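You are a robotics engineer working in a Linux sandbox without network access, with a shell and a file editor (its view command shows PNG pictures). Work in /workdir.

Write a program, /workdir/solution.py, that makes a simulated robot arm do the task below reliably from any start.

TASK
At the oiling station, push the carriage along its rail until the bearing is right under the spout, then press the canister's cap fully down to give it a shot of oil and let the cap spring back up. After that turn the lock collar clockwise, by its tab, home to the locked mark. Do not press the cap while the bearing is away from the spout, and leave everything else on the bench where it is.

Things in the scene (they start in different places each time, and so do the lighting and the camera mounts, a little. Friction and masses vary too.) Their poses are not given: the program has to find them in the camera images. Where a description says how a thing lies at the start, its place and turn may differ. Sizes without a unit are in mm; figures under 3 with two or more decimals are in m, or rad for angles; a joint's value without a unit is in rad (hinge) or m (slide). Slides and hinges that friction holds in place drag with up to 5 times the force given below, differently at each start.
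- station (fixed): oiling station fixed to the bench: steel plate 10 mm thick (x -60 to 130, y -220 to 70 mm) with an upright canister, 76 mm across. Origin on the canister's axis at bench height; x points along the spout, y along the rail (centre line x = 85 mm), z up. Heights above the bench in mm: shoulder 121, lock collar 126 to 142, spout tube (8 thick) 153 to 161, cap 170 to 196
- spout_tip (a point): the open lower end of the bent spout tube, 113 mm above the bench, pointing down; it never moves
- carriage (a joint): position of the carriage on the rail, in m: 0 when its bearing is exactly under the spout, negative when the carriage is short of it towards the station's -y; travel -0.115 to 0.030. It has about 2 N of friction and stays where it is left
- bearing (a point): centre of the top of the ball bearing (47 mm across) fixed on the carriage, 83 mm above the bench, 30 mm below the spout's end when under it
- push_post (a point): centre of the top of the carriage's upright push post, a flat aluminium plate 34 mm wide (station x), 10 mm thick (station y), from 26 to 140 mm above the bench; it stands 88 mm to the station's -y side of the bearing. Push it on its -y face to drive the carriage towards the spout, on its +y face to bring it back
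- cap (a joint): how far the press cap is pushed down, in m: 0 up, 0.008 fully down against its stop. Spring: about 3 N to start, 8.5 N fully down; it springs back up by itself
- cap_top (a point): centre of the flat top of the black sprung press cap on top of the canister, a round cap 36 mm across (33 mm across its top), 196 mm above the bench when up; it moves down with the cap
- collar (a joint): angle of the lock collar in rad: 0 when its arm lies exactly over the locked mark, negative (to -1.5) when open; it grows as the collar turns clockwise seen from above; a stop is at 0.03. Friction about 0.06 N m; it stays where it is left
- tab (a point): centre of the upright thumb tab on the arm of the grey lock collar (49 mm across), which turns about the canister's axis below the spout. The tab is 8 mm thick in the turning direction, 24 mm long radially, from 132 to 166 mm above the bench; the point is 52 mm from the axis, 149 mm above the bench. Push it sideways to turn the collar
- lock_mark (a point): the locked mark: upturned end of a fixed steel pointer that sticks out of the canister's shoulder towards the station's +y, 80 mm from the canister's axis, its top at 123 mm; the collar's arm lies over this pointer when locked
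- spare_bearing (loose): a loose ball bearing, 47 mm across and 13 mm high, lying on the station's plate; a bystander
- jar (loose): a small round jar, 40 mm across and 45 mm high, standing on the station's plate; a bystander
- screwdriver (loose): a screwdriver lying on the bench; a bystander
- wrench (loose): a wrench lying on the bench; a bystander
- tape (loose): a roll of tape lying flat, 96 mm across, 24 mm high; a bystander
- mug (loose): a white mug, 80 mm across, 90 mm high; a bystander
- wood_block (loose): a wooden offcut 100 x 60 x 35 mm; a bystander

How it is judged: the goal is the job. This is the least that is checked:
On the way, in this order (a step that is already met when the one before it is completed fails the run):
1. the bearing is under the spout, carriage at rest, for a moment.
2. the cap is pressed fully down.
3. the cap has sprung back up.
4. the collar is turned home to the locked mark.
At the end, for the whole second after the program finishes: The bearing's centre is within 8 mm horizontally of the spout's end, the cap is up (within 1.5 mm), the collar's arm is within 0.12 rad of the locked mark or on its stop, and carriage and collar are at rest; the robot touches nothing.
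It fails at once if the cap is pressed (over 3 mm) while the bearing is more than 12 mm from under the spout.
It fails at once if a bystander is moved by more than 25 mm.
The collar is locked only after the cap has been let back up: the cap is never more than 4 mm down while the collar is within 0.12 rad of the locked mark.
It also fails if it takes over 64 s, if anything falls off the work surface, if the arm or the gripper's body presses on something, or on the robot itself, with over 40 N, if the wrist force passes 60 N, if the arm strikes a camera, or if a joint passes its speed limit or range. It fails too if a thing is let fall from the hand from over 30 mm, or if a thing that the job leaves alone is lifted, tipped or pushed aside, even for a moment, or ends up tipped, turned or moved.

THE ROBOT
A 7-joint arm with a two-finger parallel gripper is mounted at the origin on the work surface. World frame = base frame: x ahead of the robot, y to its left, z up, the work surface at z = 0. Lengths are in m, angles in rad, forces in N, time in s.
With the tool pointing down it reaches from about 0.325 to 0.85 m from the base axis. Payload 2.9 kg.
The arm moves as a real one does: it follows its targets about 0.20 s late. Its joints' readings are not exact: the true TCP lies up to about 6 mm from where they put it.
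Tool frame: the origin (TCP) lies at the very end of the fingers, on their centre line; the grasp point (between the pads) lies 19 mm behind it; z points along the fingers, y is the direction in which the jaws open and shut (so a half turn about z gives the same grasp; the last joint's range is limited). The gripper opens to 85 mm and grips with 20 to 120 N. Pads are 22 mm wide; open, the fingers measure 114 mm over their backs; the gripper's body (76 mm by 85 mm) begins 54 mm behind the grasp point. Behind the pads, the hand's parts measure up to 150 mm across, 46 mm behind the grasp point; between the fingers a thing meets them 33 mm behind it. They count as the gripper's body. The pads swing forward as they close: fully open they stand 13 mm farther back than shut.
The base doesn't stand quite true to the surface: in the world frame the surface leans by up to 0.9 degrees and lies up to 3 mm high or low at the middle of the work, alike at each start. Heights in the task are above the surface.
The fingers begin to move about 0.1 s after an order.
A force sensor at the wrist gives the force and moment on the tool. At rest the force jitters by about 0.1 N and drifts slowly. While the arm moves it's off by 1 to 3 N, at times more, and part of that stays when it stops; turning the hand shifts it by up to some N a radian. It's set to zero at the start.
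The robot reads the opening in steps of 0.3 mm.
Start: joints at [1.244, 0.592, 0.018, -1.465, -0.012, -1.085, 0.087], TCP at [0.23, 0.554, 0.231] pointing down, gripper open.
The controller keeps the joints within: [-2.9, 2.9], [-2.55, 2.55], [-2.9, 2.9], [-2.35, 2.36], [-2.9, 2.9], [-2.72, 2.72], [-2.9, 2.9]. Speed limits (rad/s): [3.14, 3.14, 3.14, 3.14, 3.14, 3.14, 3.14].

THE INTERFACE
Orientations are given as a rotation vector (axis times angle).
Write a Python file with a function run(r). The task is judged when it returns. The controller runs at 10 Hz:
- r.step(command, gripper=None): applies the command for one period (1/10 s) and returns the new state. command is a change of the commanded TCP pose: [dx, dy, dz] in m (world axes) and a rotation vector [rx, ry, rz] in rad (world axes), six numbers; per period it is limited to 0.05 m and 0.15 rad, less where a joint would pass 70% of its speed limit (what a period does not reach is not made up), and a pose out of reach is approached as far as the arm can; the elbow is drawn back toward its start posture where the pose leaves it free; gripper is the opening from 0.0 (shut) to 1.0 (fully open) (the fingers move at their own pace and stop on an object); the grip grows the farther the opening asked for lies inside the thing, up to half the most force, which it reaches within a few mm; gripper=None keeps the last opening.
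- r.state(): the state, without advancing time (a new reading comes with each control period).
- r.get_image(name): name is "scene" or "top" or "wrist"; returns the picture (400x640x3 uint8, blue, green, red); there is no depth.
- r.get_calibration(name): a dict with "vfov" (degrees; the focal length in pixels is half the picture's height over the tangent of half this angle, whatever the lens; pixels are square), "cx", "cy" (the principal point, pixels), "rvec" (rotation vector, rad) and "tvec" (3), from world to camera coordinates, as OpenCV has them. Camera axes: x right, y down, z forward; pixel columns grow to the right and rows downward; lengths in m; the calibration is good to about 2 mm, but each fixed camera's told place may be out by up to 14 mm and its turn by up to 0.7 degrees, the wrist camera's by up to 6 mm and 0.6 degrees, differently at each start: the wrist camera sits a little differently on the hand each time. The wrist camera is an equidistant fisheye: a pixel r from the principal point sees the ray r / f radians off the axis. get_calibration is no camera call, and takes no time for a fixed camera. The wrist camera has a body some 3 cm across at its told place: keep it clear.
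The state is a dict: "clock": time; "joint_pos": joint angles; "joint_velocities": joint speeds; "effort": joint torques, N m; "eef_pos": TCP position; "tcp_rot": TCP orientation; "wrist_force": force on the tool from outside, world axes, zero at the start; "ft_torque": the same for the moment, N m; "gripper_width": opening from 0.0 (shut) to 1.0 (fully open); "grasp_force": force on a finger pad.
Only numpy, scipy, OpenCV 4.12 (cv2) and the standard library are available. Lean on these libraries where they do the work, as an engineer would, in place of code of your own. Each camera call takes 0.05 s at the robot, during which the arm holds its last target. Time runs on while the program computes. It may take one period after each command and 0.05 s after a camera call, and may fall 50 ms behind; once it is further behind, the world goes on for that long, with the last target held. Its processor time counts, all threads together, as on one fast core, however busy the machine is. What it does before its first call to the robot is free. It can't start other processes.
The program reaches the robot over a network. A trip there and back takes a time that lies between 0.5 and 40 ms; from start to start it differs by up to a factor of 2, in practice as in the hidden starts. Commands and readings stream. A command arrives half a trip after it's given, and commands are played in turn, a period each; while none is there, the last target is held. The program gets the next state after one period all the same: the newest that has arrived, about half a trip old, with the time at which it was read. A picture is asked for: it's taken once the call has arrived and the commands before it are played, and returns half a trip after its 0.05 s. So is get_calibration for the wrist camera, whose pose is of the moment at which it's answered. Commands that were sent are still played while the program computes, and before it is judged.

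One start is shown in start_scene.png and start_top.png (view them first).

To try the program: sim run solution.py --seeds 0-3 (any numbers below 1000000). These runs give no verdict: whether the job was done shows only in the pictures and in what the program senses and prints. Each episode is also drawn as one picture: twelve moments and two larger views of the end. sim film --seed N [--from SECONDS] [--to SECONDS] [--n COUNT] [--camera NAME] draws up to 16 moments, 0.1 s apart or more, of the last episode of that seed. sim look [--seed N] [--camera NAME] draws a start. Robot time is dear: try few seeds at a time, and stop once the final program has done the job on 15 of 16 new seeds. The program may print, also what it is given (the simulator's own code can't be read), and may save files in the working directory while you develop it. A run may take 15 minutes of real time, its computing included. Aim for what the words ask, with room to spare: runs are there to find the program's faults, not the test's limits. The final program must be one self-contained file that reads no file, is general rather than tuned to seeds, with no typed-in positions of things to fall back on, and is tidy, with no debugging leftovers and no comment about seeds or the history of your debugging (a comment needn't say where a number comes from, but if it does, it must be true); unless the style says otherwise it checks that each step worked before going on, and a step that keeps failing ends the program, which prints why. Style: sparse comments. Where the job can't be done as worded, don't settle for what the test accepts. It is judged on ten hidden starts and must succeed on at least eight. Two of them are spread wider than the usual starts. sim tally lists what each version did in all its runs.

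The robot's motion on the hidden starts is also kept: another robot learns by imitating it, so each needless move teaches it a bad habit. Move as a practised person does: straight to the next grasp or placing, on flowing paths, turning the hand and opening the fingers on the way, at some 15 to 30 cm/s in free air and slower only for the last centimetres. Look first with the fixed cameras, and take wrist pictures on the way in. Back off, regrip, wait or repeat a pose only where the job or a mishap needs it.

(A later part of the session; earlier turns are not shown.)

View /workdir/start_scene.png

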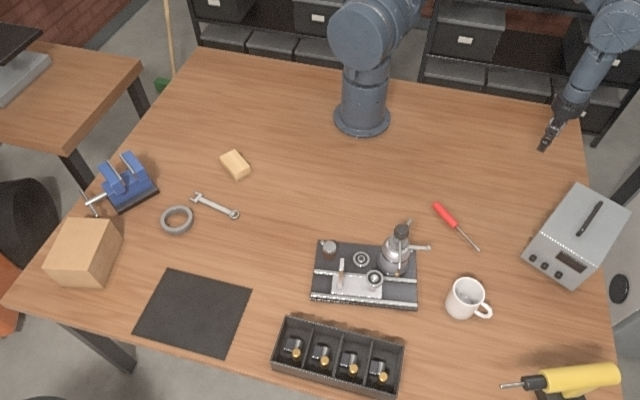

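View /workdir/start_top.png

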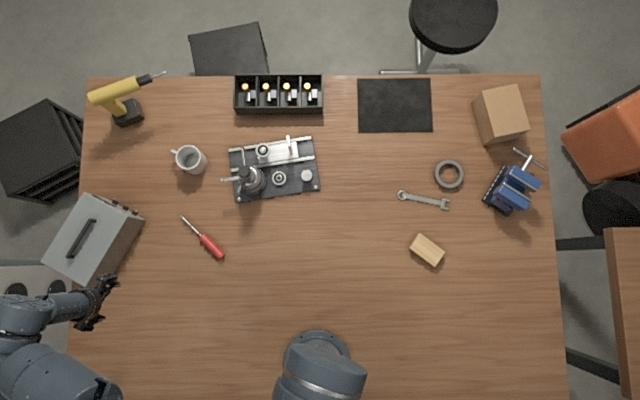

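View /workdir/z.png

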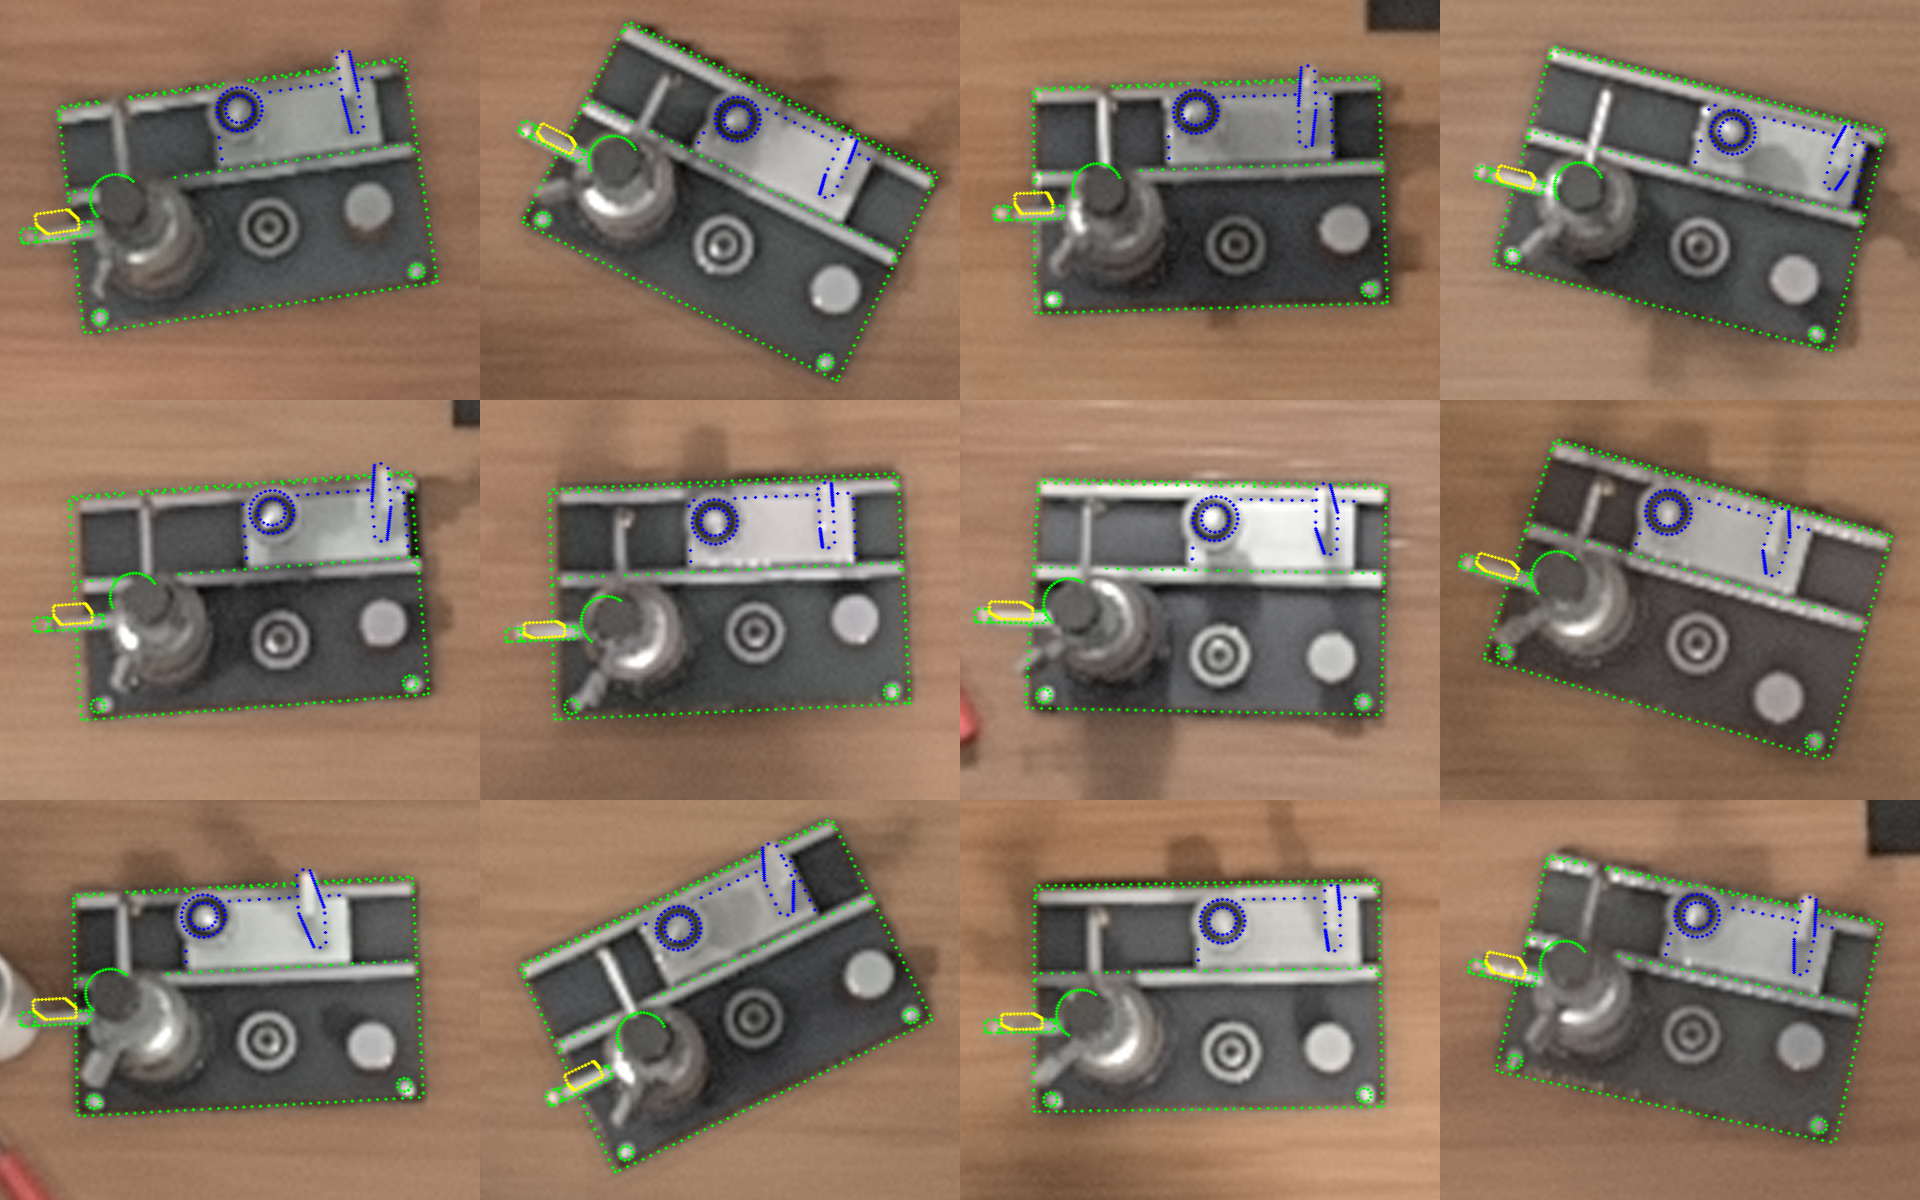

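```bash
cd /workdir; cat > rec_tail.py <<'E'

import pickle as _pk, os as _os
_run = run
class _Rec:
    def __init__(s, r): s.r=r; s.log=[]; s.imgs=[]; s.cal={}; s.fits=[]; s.s0=None
    def step(s,c,g=None):
        st=s.r.step(c,g); s.log.append((np.array(c),st)); return st
    def state(s):
        st=s.r.state(); s.s0=s.s0 or st; return st
    def get_image(s,n):
        im=s.r.get_image(n); s.imgs.append((n,im)); return im
    def get_calibration(s,n):
        s.cal[n]=s.r.get_calibration(n); return s.cal[n]
def run(r):
    np.set_printoptions(precision=4,suppress=True,linewidth=150)
    rec=_Rec(r); up=Station.update
    def update(self,picture,camera):
        pre=(self.pose.copy(),self.joints.copy())
        o=up(self,picture,camera)
        rec.fits.append(dict(k=len(rec.imgs)-1,n=len(rec.log),camera=camera,pre=pre,pose=self.pose.copy(),joints=self.joints.copy(),tracked=self.tracked,seen=dict(self.seen)))
        return o
    Station.update=update
    try: _run(rec)
    finally:
        name='/workdir/d/r_%04d.pkl'%(int(abs(rec.cal['top']['tvec'][0])*1e6)%10000)
        print('rec',name)
        _pk.dump(dict(log=rec.log,imgs=rec.imgs,cal=rec.cal,fits=rec.fits,s0=rec.s0),open(name,'wb'))
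E
cat solution.py rec_tail.py > dev.py; sim run dev.py --seeds 1
```

```text
seed 1: ran (15.71 s, 0.05 s of it while the program computed)
  peaks (forces smoothed over 0.04 s; joint_speed as a share of its limit): {'wrist_N': 50.79, 'joint_speed': 0.31}
  printed:
    approach True True {0: True, 1: True} [-0.0826 -1.0441]
    mid True {0: True, 1: True} [-0.0327 -1.0441] 0.01481374220302709 [ 0.0882 -0.1405  0.1207]
    end True {0: True, 1: True} [-0.0012 -1.0441] [ 0.0883 -0.1083  0.121 ] [ 0.085  -0.106   0.1235]
    cap True [ 0.0024 -1.0441]
      -2.8 -20.0 [-0.3  0.3  0.5]
      -0.8 -13.8 [ 0.2 -0.5 -0.2]
      1.2 -8.2 [ 0.1 -0.6 -0.2]
      3.2 -4.6 [ 0.2 -0.   0.1]
      5.2 -2.4 [ 0.8 -3.1  3.3]
      5.9 -0.2 [ 0.8 -4.   4.6]
      6.6 1.6 [ 1.3 -5.4  6.2]
      7.3 2.7 [ 1.6 -5.7  6.7]
      8.0 3.3 [ 1.2 -4.7  7.6]
      8.7 4.0 [ 0.8 -4.9  7.9]
      9.4 4.7 [ 0.6 -4.5  8.1]
      10.1 4.8 [-1.2 -4.5 13.9]
      10.8 4.9 [-3.  -4.5 20.6]
      10.8 5.0 [-4.8 -4.2 26.6]
      10.8 5.0 [-6.3 -4.1 31.6]
      10.8 5.1 [-7.5 -4.  35.2]
      10.8 5.1 [-8.2 -3.6 38.4]
      8.8 5.2 [-8.9 -3.9 41.4]
      6.8 5.2 [-10.3  -3.7  43.4]
      4.8 5.2 [-11.8  -4.1  45.5]
      2.8 5.2 [-13.1  -4.3  47.6]
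      0.8 5.3 [-14.6  -4.2  49.2]
      -1.2 5.1 [-8.3 -4.5 32.3]
      -3.2 4.9 [-2.6 -4.4 17.9]
      -5.2 4.7 [ 2.6 -3.9  8. ]
      -0.065 [-27.3  51.  150.2] [-5.2  1.9  4.4]
      -0.050 [-24.2  52.5 149.7] [-4.7  2.2  3.9]
      -0.035 [-23.2  53.2 149.8] [-5.1  2.4  0.5]
      -0.020 [-22.8  53.6 150.3] [-5.1  1.2 -3.4]
      -0.005 [-20.5  54.9 151. ] [-4.  -2.9 -1.8]
      0.010 [-18.6  55.9 151. ] [-4.4 -2.1  1.9]
      0.025 [-17.7  56.3 150.8] [-4.2 -0.8  3.5]
      0.040 [-16.9  56.8 150.4] [-4.8 -0.5  4. ]
      0.055 [-15.6  57.1 150.4] [-4.9  0.4  4.3]
      0.070 [-14.3  57.4 150.2] [-4.5  1.7  4.5]
      0.085 [-13.4  57.5 150. ] [-4.6  2.7  4.5]
      0.100 [-12.5  57.6 149.7] [-4.6  4.3  3.8]
      0.115 [-12.4  57.7 149.5] [-8.   4.7  7.1]
      0.130 [-12.4  57.9 149.3] [-10.2   5.2   9.8]
      0.145 [-12.3  58.  149.2] [-13.2   5.6  12.7]
    final True {0: True, 1: True} [0.0014 0.0266]
    rec /workdir/d/r_3020.pkl
seed 1 drawn, picture: /workdir/pics/film_14_1.png
1 run
```

```bash
cd /workdir; python3 -c "import matplotlib; print(matplotlib.__version__)"; cat > lg.py <<'E'
import pickle,sys,numpy as np
np.set_printoptions(precision=1,suppress=True,linewidth=170,floatmode='fixed')
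d=pickle.load(open(sys.argv[1],'rb'))
c=np.array([.23,.554,.231])+np.cumsum([l[0][:3] for l in d['log']],0)
T=np.linalg.inv(d['fits'][-1]['pose']);f=lambda p:(T[:3,:3]@p+T[:3,3])*1e3
a,b=(int(sys.argv[2]),int(sys.argv[3])) if len(sys.argv)>2 else (0,999)
for k,(cc,(_,s)) in enumerate(zip(c,d['log'])):
    if a<=k<b: print(k,'%.2f'%s['clock'],f(cc),f(s['eef_pos']),f(s['eef_pos'])-f(c[max(k-2,0)]),T[:3,:3]@s['wrist_force'],'*' if any(x['n']==k+1 for x in d['fits']) else '')
for x in d['fits']: print(x['n'],f(x['pose'][:3,:3]@[0,0,.15]+x['pose'][:3,3]),x['joints']*[1e3,100])
E
python3 lg.py d/r_3020.pkl
```

View /workdir/pics/film_14_1.png

```text
0 0.22 [-277.3  399.8  236.7] [-283.1  403.0  234.2] [-5.8  3.2 -2.5] [ 0.2 -0.0 -0.0] 
1 0.32 [-273.9  394.3  237.3] [-283.1  403.2  235.1] [-5.8  3.4 -1.7] [-0.4  0.5 -0.2] 
2 0.42 [-266.9  382.9  238.5] [-280.0  401.0  237.3] [-2.7  1.2  0.6] [-0.3  1.1  0.2] 
3 0.52 [-256.3  365.9  240.2] [-274.7  393.5  238.2] [-0.8 -0.8  0.8] [-0.9  1.1  0.3] 
4 0.62 [-243.1  344.5  242.3] [-266.5  381.1  239.1] [ 0.3 -1.8  0.6] [-0.8  1.1 -0.3] 
5 0.72 [-229.1  322.0  244.4] [-255.0  363.9  240.8] [ 1.3 -2.0  0.6] [-0.1  0.4 -1.0] 
6 0.82 [-215.2  299.6  246.6] [-241.5  343.1  243.1] [ 1.6 -1.4  0.8] [-0.3  0.6 -0.5] 
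7 0.92 [-201.3  277.1  248.6] [-227.5  321.2  245.5] [ 1.6 -0.8  1.1] [-0.7  0.2 -0.4] 
8 1.02 [-187.3  254.6  250.6] [-213.7  299.0  247.6] [ 1.5 -0.5  1.0] [-0.2 -0.4  0.3] 
9 1.12 [-173.4  232.1  252.6] [-199.9  276.6  249.6] [ 1.4 -0.5  1.0] [-0.9 -0.1 -0.3] 
10 1.22 [-159.4  209.6  254.4] [-186.0  254.1  251.7] [ 1.3 -0.4  1.1] [-0.5  0.1 -0.2] 
11 1.32 [-145.5  187.1  256.2] [-171.9  231.9  253.7] [ 1.5 -0.1  1.1] [-0.5 -0.2  0.7] 
12 1.42 [-131.5  164.6  257.9] [-157.4  209.9  255.5] [2.0 0.3 1.0] [ 0.2  0.1 -0.1] 
13 1.52 [-117.6  142.1  259.5] [-143.9  187.0  256.3] [ 1.6 -0.1  0.1] [-0.5 -0.3  0.1] 
14 1.62 [-103.6  119.5  261.0] [-131.1  163.5  257.4] [ 0.4 -1.0 -0.6] [-1.4  1.0 -1.0] 
15 1.72 [-89.7  97.0 262.4] [-117.2  141.1  260.6] [ 0.4 -0.9  1.1] [-1.3 -0.2 -0.5] 
16 1.82 [-75.7  74.5 263.6] [-102.5  119.0  265.2] [ 1.1 -0.5  4.2] [-0.4  0.6  0.8] 
17 1.98 [-61.8  51.9 264.7] [-82.0  84.6 267.2] [  7.7 -12.4   4.8] [-0.0 -1.5  0.1] *
18 2.08 [-46.9  22.5 264.7] [-72.9  70.3 267.7] [ 2.8 -4.2  4.1] [-0.8  1.4 -0.3] 
19 2.17 [-32.3  -4.8 264.4] [-60.1  48.6 268.6] [ 1.7 -3.3  4.0] [ 0.2  1.5 -0.1] 
20 2.27 [-17.9 -30.8 263.9] [-45.9  21.6 269.0] [ 0.9 -0.8  4.4] [0.1 0.4 0.6] 
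21 2.38 [ -3.6 -56.0 262.9] [-31.7  -7.2 269.3] [ 0.6 -2.3  4.8] [-0.7  0.5  0.6] 
22 2.54 [ 10.6 -80.6 261.1] [-10.6 -49.9 268.0] [  7.2 -19.1   4.1] [-0.6 -1.5 -0.2] *
23 2.64 [  25.1 -104.2  258.3] [ -1.5 -63.6 267.1] [ 2.1 -7.6  4.2] [-1.0  1.5  0.4] 
24 2.74 [  39.2 -127.6  253.0] [ 11.0 -83.3 266.0] [ 0.3 -2.7  4.8] [-1.7  0.2  1.0] 
25 2.84 [  52.9 -150.6  245.4] [  24.9 -106.3  263.0] [-0.2 -2.1  4.7] [-0.8 -0.1  0.4] 
26 2.94 [  66.1 -172.7  234.7] [  38.7 -129.5  257.4] [-0.5 -1.9  4.4] [-1.7 -0.0  0.7] 
27 3.04 [  76.8 -191.0  221.1] [  52.3 -152.4  249.6] [-0.7 -1.8  4.2] [-1.3 -0.5 -0.1] 
28 3.14 [  83.6 -202.6  206.4] [  64.7 -174.1  238.9] [-1.4 -1.4  4.2] [-0.6 -0.3  0.5] 
29 3.31 [  87.1 -208.9  190.5] [  74.8 -199.9  216.4] [-2.0 -9.0 -4.7] [-1.2 -0.8 -1.1] *
30 3.41 [  86.8 -209.3  172.7] [  79.2 -204.1  206.3] [-4.4 -1.5 -0.1] [-1.0  0.0  0.9] 
31 3.51 [  85.9 -207.7  151.4] [  85.8 -207.3  192.4] [-1.2  1.6  1.9] [-2.3 -0.0 -0.2] 
32 3.61 [  85.4 -204.8  134.8] [  91.6 -208.3  176.9] [4.8 1.0 4.2] [-0.4 -0.1  0.2] 
33 3.71 [  85.1 -200.3  124.6] [  90.3 -206.9  156.7] [4.3 0.9 5.4] [-1.1  0.2 -1.0] 
34 3.81 [  84.9 -194.8  121.6] [  88.8 -205.6  140.5] [ 3.4 -0.8  5.7] [-0.9 -0.0 -0.6] 
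35 3.91 [  84.9 -187.2  121.6] [  86.3 -204.4  129.3] [ 1.2 -4.1  4.7] [-1.7 -0.4 -0.9] 
36 4.01 [  84.8 -178.8  121.6] [  85.4 -198.9  124.8] [ 0.5 -4.1  3.2] [-1.5  0.1 -0.9] 
37 4.11 [  84.8 -170.5  121.7] [  85.8 -189.6  122.8] [ 0.9 -2.5  1.1] [-0.6 -7.3  8.3] 
38 4.21 [  84.8 -162.2  121.7] [  85.8 -185.1  122.4] [ 1.0 -6.3  0.8] [ -0.6 -10.8   9.8] 
39 4.31 [  84.8 -153.9  121.7] [  85.4 -176.3  120.0] [ 0.6 -5.8 -1.6] [ 1.2 -9.4  8.3] 
40 4.41 [  84.7 -145.6  121.7] [  85.1 -167.7  118.5] [ 0.3 -5.5 -3.2] [ 1.0 -9.2  9.4] 
41 4.51 [  84.7 -137.3  121.7] [  84.8 -159.4  117.6] [ 0.0 -5.5 -4.1] [ 1.8 -9.3  6.3] 
42 4.61 [  84.7 -129.0  121.7] [  84.9 -151.0  117.6] [ 0.1 -5.3 -4.1] [ 2.6 -9.4  4.8] 
43 4.71 [  84.6 -122.0  121.7] [  84.9 -142.6  117.6] [ 0.2 -5.3 -4.1] [  3.1 -10.1   3.7] *
44 4.87 [  84.5 -117.7  121.8] [  85.1 -130.5  117.5] [ 0.4 -1.5 -4.2] [ 3.4 -8.6  3.7] 
45 4.97 [  84.4 -113.4  121.9] [  85.1 -126.5  117.5] [ 0.5 -4.5 -4.2] [ 3.5 -9.5  3.1] 
46 5.07 [  84.3 -109.1  122.0] [  85.1 -122.7  117.5] [ 0.6 -5.0 -4.3] [ 4.0 -9.5  2.7] 
47 5.17 [  84.2 -106.9  122.0] [  85.1 -118.4  117.5] [ 0.7 -4.9 -4.4] [ 4.7 -9.1  1.8] 
48 5.27 [  84.2 -106.9  122.0] [  85.1 -114.4  117.5] [ 0.9 -5.3 -4.5] [ 5.4 -8.6  0.8] 
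49 5.37 [  84.2 -106.9  122.0] [  85.1 -112.1  117.5] [ 0.9 -5.2 -4.5] [ 5.6 -8.7  0.8] 
50 5.47 [  84.2 -106.9  122.0] [  85.1 -111.6  117.5] [ 0.9 -4.7 -4.5] [ 5.7 -9.2  0.4] *
51 5.62 [  84.2 -108.0  124.8] [  85.2 -109.8  117.5] [ 1.0 -2.9 -4.5] [ 5.9 -8.8  0.1] 
52 5.72 [  84.1 -110.6  133.2] [  85.1 -109.1  117.6] [ 0.9 -2.2 -4.4] [ 5.3 -9.2 -3.9] 
53 5.83 [  83.0 -113.2  147.7] [  84.7 -107.7  119.2] [ 0.4  0.3 -5.6] [-1.4 -9.2 -8.2] 
54 5.92 [  80.8 -114.0  166.0] [  84.0 -107.1  126.1] [-0.0  3.5 -7.2] [-0.4 -3.2 -4.5] 
55 6.03 [  77.7 -112.1  180.4] [  79.6 -107.3  139.1] [-3.4  5.9 -8.6] [-1.0  0.6 -1.0] 
56 6.12 [  71.7 -104.9  193.7] [  77.9 -109.5  158.7] [-2.9  4.5 -7.4] [-0.9 -0.1 -0.2] 
57 6.22 [ 61.6 -91.0 206.6] [  78.1 -107.9  178.2] [ 0.3  4.2 -2.2] [-0.2  1.8  0.6] 
58 6.33 [ 48.2 -71.3 217.6] [  75.8 -105.2  195.2] [ 4.1 -0.2  1.5] [-0.5 -1.6 -0.4] 
59 6.42 [ 34.4 -50.4 226.1] [ 68.3 -91.6 209.4] [ 6.6 -0.6  2.8] [0.4 0.0 0.7] 
60 6.53 [ 22.5 -32.5 231.1] [ 55.4 -72.3 219.8] [ 7.2 -1.1  2.2] [-1.0 -0.4  0.1] 
61 6.69 [ 13.6 -19.1 231.6] [ 35.9 -41.1 233.3] [1.5 9.2 7.2] [-2.3  1.4  1.3] *
62 6.79 [  7.1  -9.6 227.9] [ 27.1 -32.2 235.8] [4.5 0.3 4.7] [-1.2 -0.5 -0.4] 
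63 6.89 [  2.9  -3.5 219.5] [ 16.9 -21.2 234.7] [ 3.3 -2.2  3.1] [-1.9 -0.1  0.3] 
64 6.99 [  1.2  -1.0 209.0] [ 10.6 -11.5 229.1] [ 3.5 -2.0  1.2] [-1.4  0.6  0.3] 
65 7.09 [  0.9  -0.7 203.8] [  5.4  -5.1 221.5] [ 2.5 -1.6  2.0] [-1.8  0.8 -0.6] 
66 7.19 [  0.9  -0.7 201.8] [  4.2  -1.9 216.9] [ 3.0 -0.9  7.9] [-1.8  0.7  0.4] 
67 7.29 [  0.8  -0.7 199.8] [  3.0  -1.6 210.7] [ 2.2 -0.9  6.9] [-1.4 -0.2 -0.3] 
68 7.39 [  0.8  -0.8 197.8] [  1.8  -2.3 205.2] [ 0.9 -1.6  3.4] [-1.6 -0.2 -0.3] 
69 7.49 [  0.8  -0.8 195.8] [  1.1  -2.4 201.5] [ 0.2 -1.7  1.7] [-1.3  0.3 -0.1] 
70 7.59 [  0.7  -0.8 193.8] [  0.9  -2.1 199.3] [ 0.1 -1.3  1.5] [-1.3 -2.8  3.2] 
71 7.69 [  0.7  -0.8 193.1] [  0.8  -0.0 197.1] [0.1 0.7 1.4] [-1.3 -3.7  4.5] 
72 7.79 [  0.7  -0.8 192.4] [  0.8   0.4 195.4] [0.1 1.2 1.6] [-1.1 -5.0  6.1] 
73 7.89 [  0.7  -0.8 191.7] [  0.7   1.1 194.3] [0.0 1.9 1.3] [-0.8 -5.4  6.6] 
74 7.99 [  0.7  -0.8 191.0] [  0.7   1.2 193.7] [0.0 2.0 1.3] [-1.1 -4.3  7.5] 
75 8.09 [  0.7  -0.9 190.3] [  0.7   1.2 193.0] [0.0 2.0 1.3] [-1.5 -4.5  7.9] 
76 8.19 [  0.7  -0.9 189.6] [  0.7   1.2 192.3] [0.0 2.0 1.4] [-1.6 -4.0  8.1] 
77 8.29 [  0.7  -0.9 188.9] [  0.8   1.2 192.2] [0.1 2.0 1.9] [-3.3 -3.6 13.9] 
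78 8.39 [  0.6  -0.9 188.2] [  0.8   1.2 192.1] [0.2 2.0 2.5] [-5.0 -3.3 20.6] 
79 8.49 [  0.6  -0.9 188.2] [  0.9   1.1 192.0] [0.2 2.0 3.1] [-6.6 -2.6 26.6] 
80 8.59 [  0.6  -0.9 188.2] [  1.0   1.1 192.0] [0.3 2.0 3.8] [-8.0 -2.2 31.6] 
81 8.69 [  0.6  -0.9 188.2] [  1.0   1.1 191.9] [0.3 2.0 3.7] [-9.1 -1.9 35.3] 
82 8.79 [  0.6  -0.9 188.2] [  1.0   1.1 191.9] [0.4 2.0 3.7] [-9.7 -1.3 38.5] 
83 8.89 [  0.7  -0.9 190.2] [  1.0   1.1 191.8] [0.4 2.0 3.6] [-10.4  -1.5  41.4] 
84 8.99 [  0.7  -0.8 192.2] [  1.1   1.1 191.8] [0.4 2.0 3.6] [-11.7  -1.0  43.5] 
85 9.09 [  0.7  -0.8 194.2] [  1.1   1.1 191.8] [0.4 2.0 1.6] [-13.2  -1.1  45.6] 
86 9.19 [  0.8  -0.8 196.2] [  1.2   1.1 191.8] [ 0.5  1.9 -0.4] [-14.5  -1.0  47.7] 
87 9.29 [  0.8  -0.8 198.2] [  1.2   1.1 191.7] [ 0.5  1.9 -2.4] [-15.9  -0.7  49.3] 
88 9.39 [  0.8  -0.7 200.2] [  1.0   1.2 191.9] [ 0.2  1.9 -4.2] [-10.0  -2.3  32.3] 
89 9.49 [  0.9  -0.7 202.2] [  0.8   1.2 192.1] [-0.0  1.9 -6.1] [-4.6 -3.3 17.8] 
90 9.59 [  0.9  -0.7 204.2] [  0.6   1.2 192.3] [-0.2  1.9 -7.9] [ 0.4 -3.8  7.9] 
91 9.69 [ -0.2  -0.8 208.4] [  0.5   1.2 193.6] [-0.3  1.9 -8.6] [ 2.9 -3.4  7.1] 
92 9.79 [ -6.3  -1.4 213.2] [ -0.1   1.4 195.6] [-0.9  2.1 -8.6] [ 3.2 -2.0  5.7] 
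93 9.89 [-18.9  -2.5 215.9] [ -1.4   2.0 199.7] [-1.2  2.8 -8.7] [ 1.3 -0.3  1.9] 
94 9.99 [-34.0  -3.7 215.8] [ -7.1   0.8 206.3] [-0.7  2.2 -6.9] [-0.2  0.8 -0.3] 
95 10.09 [-44.5  -4.5 211.7] [-21.5  -3.1 211.6] [-2.7 -0.6 -4.3] [-0.8  0.1  0.2] 
96 10.19 [-51.4  -4.9 203.6] [-34.0  -5.0 213.6] [-0.0 -1.2 -2.2] [-1.1  0.7  1.1] 
97 10.29 [-55.1  -4.9 190.1] [-43.5  -5.4 210.4] [ 1.0 -0.9 -1.2] [-0.8 -0.3  0.7] 
98 10.39 [-55.6  -4.1 171.8] [-49.9  -5.4 202.4] [ 1.5 -0.5 -1.1] [-1.3  0.2 -0.4] 
99 10.49 [-55.8  -1.1 158.0] [-51.7  -4.7 194.5] [3.4 0.2 4.3] [-1.0 -0.1  1.4] 
100 10.59 [-55.8   1.8 153.5] [-53.2  -3.3 180.0] [2.4 0.8 8.2] [-1.0 -0.1 -0.5] 
101 10.69 [-55.8   4.2 152.1] [-54.9  -0.9 166.5] [0.8 0.2 8.6] [-1.5 -0.2 -0.8] 
102 10.79 [-55.8   5.9 151.9] [-56.1   1.5 159.1] [-0.3 -0.3  5.6] [-1.1  0.9 -0.2] 
103 10.89 [-55.1  10.0 151.9] [-57.8   3.4 155.8] [-2.0 -0.9  3.7] [-1.3  0.7 -0.4] 
104 10.99 [-53.8  15.6 152.0] [-60.3   4.9 154.1] [-4.5 -1.0  2.3] [-1.6 -0.3 -0.1] 
105 11.09 [-52.0  21.0 152.1] [-58.9   8.9 153.7] [-3.8 -1.1  1.7] [-2.2 -0.2  0.1] 
106 11.19 [-49.7  26.2 152.2] [-56.4  13.7 153.5] [-2.5 -1.9  1.4] [-7.9 -1.6  2.7] 
107 11.29 [-46.8  31.1 152.2] [-54.7  18.8 153.4] [-2.7 -2.2  1.3] [-6.7 -1.2  3.1] 
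108 11.39 [-43.4  35.7 152.3] [-52.4  24.2 153.3] [-2.8 -2.0  1.1] [-7.0 -1.0  3.4] 
109 11.49 [-39.6  40.0 152.3] [-49.6  29.4 153.2] [-2.8 -1.7  1.0] [-7.3 -0.4  3.4] 
110 11.59 [-35.4  43.8 152.3] [-46.3  34.2 153.1] [-2.9 -1.5  0.8] [-8.0  0.6  3.8] 
111 11.69 [-30.8  47.2 152.3] [-42.5  38.7 153.0] [-2.9 -1.3  0.7] [-7.8  1.3  3.3] 
112 11.79 [-25.8  50.1 152.3] [-38.3  42.8 152.9] [-3.0 -1.0  0.6] [-7.1  2.1  3.8] 
113 11.89 [-22.3  51.9 152.3] [-33.8  46.4 152.8] [-3.0 -0.7  0.4] [-7.3  3.4  4.5] 
114 11.99 [-21.5  52.3 152.3] [-29.2  49.3 152.5] [-3.4 -0.8  0.2] [-6.3  2.1  4.4] 
115 12.09 [-20.7  52.6 152.3] [-26.1  50.7 152.1] [-3.8 -1.2 -0.3] [-5.8  2.5  3.9] 
116 12.19 [-19.9  52.9 152.3] [-25.0  51.5 152.2] [-3.5 -0.8 -0.2] [-6.3  2.7  0.5] 
117 12.29 [-19.1  53.2 152.3] [-24.6  51.9 152.7] [-3.9 -0.7  0.3] [-6.3  1.6 -3.4] 
118 12.39 [-18.3  53.5 152.3] [-22.3  53.1 153.4] [-2.4  0.2  1.1] [-5.2 -2.5 -1.9] 
119 12.49 [-17.5  53.7 152.3] [-20.4  54.1 153.3] [-1.2  0.9  1.0] [-5.5 -1.8  1.8] 
120 12.59 [-16.7  54.0 152.3] [-19.5  54.5 153.1] [-1.2  1.0  0.8] [-5.3 -0.5  3.4] 
121 12.69 [-15.9  54.2 152.3] [-18.7  55.0 152.8] [-1.2  1.2  0.5] [-5.9 -0.2  3.9] 
122 12.79 [-15.1  54.5 152.3] [-17.4  55.3 152.7] [-0.6  1.3  0.4] [-6.0  0.6  4.3] 
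123 12.89 [-14.3  54.7 152.3] [-16.1  55.5 152.5] [-0.2  1.3  0.2] [-5.6  1.9  4.4] 
124 12.99 [-13.5  54.9 152.3] [-15.2  55.7 152.3] [-0.1  1.2 -0.0] [-5.6  2.9  4.5] 
125 13.09 [-12.7  55.1 152.3] [-14.4  55.8 152.0] [-0.1  1.1 -0.3] [-5.7  4.5  3.8] 
126 13.19 [-11.9  55.3 152.2] [-14.2  55.9 151.8] [-0.7  1.0 -0.4] [-9.0  4.9  7.2] 
127 13.29 [-11.0  55.5 152.2] [-14.2  56.1 151.6] [-1.5  1.0 -0.7] [-11.2   5.3   9.9] 
128 13.39 [-10.2  55.6 152.2] [-14.1  56.2 151.5] [-2.2  0.9 -0.8] [-14.1   5.7  12.9] 
129 13.49 [-10.9  55.4 152.5] [-14.1  56.4 151.2] [-3.1  0.9 -1.0] [-16.6   5.8  15.7] 
130 13.59 [-12.6  54.8 153.7] [-14.0  56.4 150.7] [-3.8  0.7 -1.6] [-19.2   4.9  17.9] 
131 13.69 [-15.4  53.8 157.0] [-13.9  56.2 149.9] [-3.0  0.8 -2.6] [-23.9   3.5  22.3] 
132 13.79 [-19.0  52.4 165.9] [-14.3  55.7 150.3] [-1.6  0.9 -3.3] [-13.4   2.6   4.4] 
133 13.89 [-22.2  50.9 185.4] [-14.7  54.3 153.8] [ 0.7  0.5 -3.2] [-1.3  1.1 -1.2] 
134 13.99 [-23.2  50.1 202.4] [-14.6  53.3 164.5] [ 4.4  0.9 -1.4] [-0.5  1.6 -1.1] 
135 14.09 [-23.4  49.8 214.6] [-16.6  52.2 181.7] [ 5.5  1.3 -3.7] [-1.1  1.7  0.5] 
136 14.19 [-23.3  49.6 221.9] [-19.7  50.7 197.6] [ 3.5  0.5 -4.8] [-0.9  0.9  1.3] 
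137 14.29 [-23.3  49.6 224.3] [-22.9  49.4 210.3] [ 0.5 -0.4 -4.3] [-1.4  1.9  1.0] *
18 [ -0.0  -6.9 148.6] [-80.3   0.0]
23 [  0.6  -3.2 146.6] [ -84.0 -106.4]
30 [ -2.5  -2.0 147.8] [ -82.6 -104.4]
44 [ -2.0  -1.1 149.2] [ -32.7 -104.4]
51 [ -1.8  -2.9 149.4] [  -1.2 -104.4]
62 [ -2.2  -1.9 151.0] [   2.4 -104.4]
138 [ -0.0   0.0 150.0] [1.4 2.7]
Traceback (most recent call last):
  File "<string>", line 1, in <module>
    import matplotlib; print(matplotlib.__version__)
    ^^^^^^^^^^^^^^^^^
ModuleNotFoundError: No module named 'matplotlib'
```

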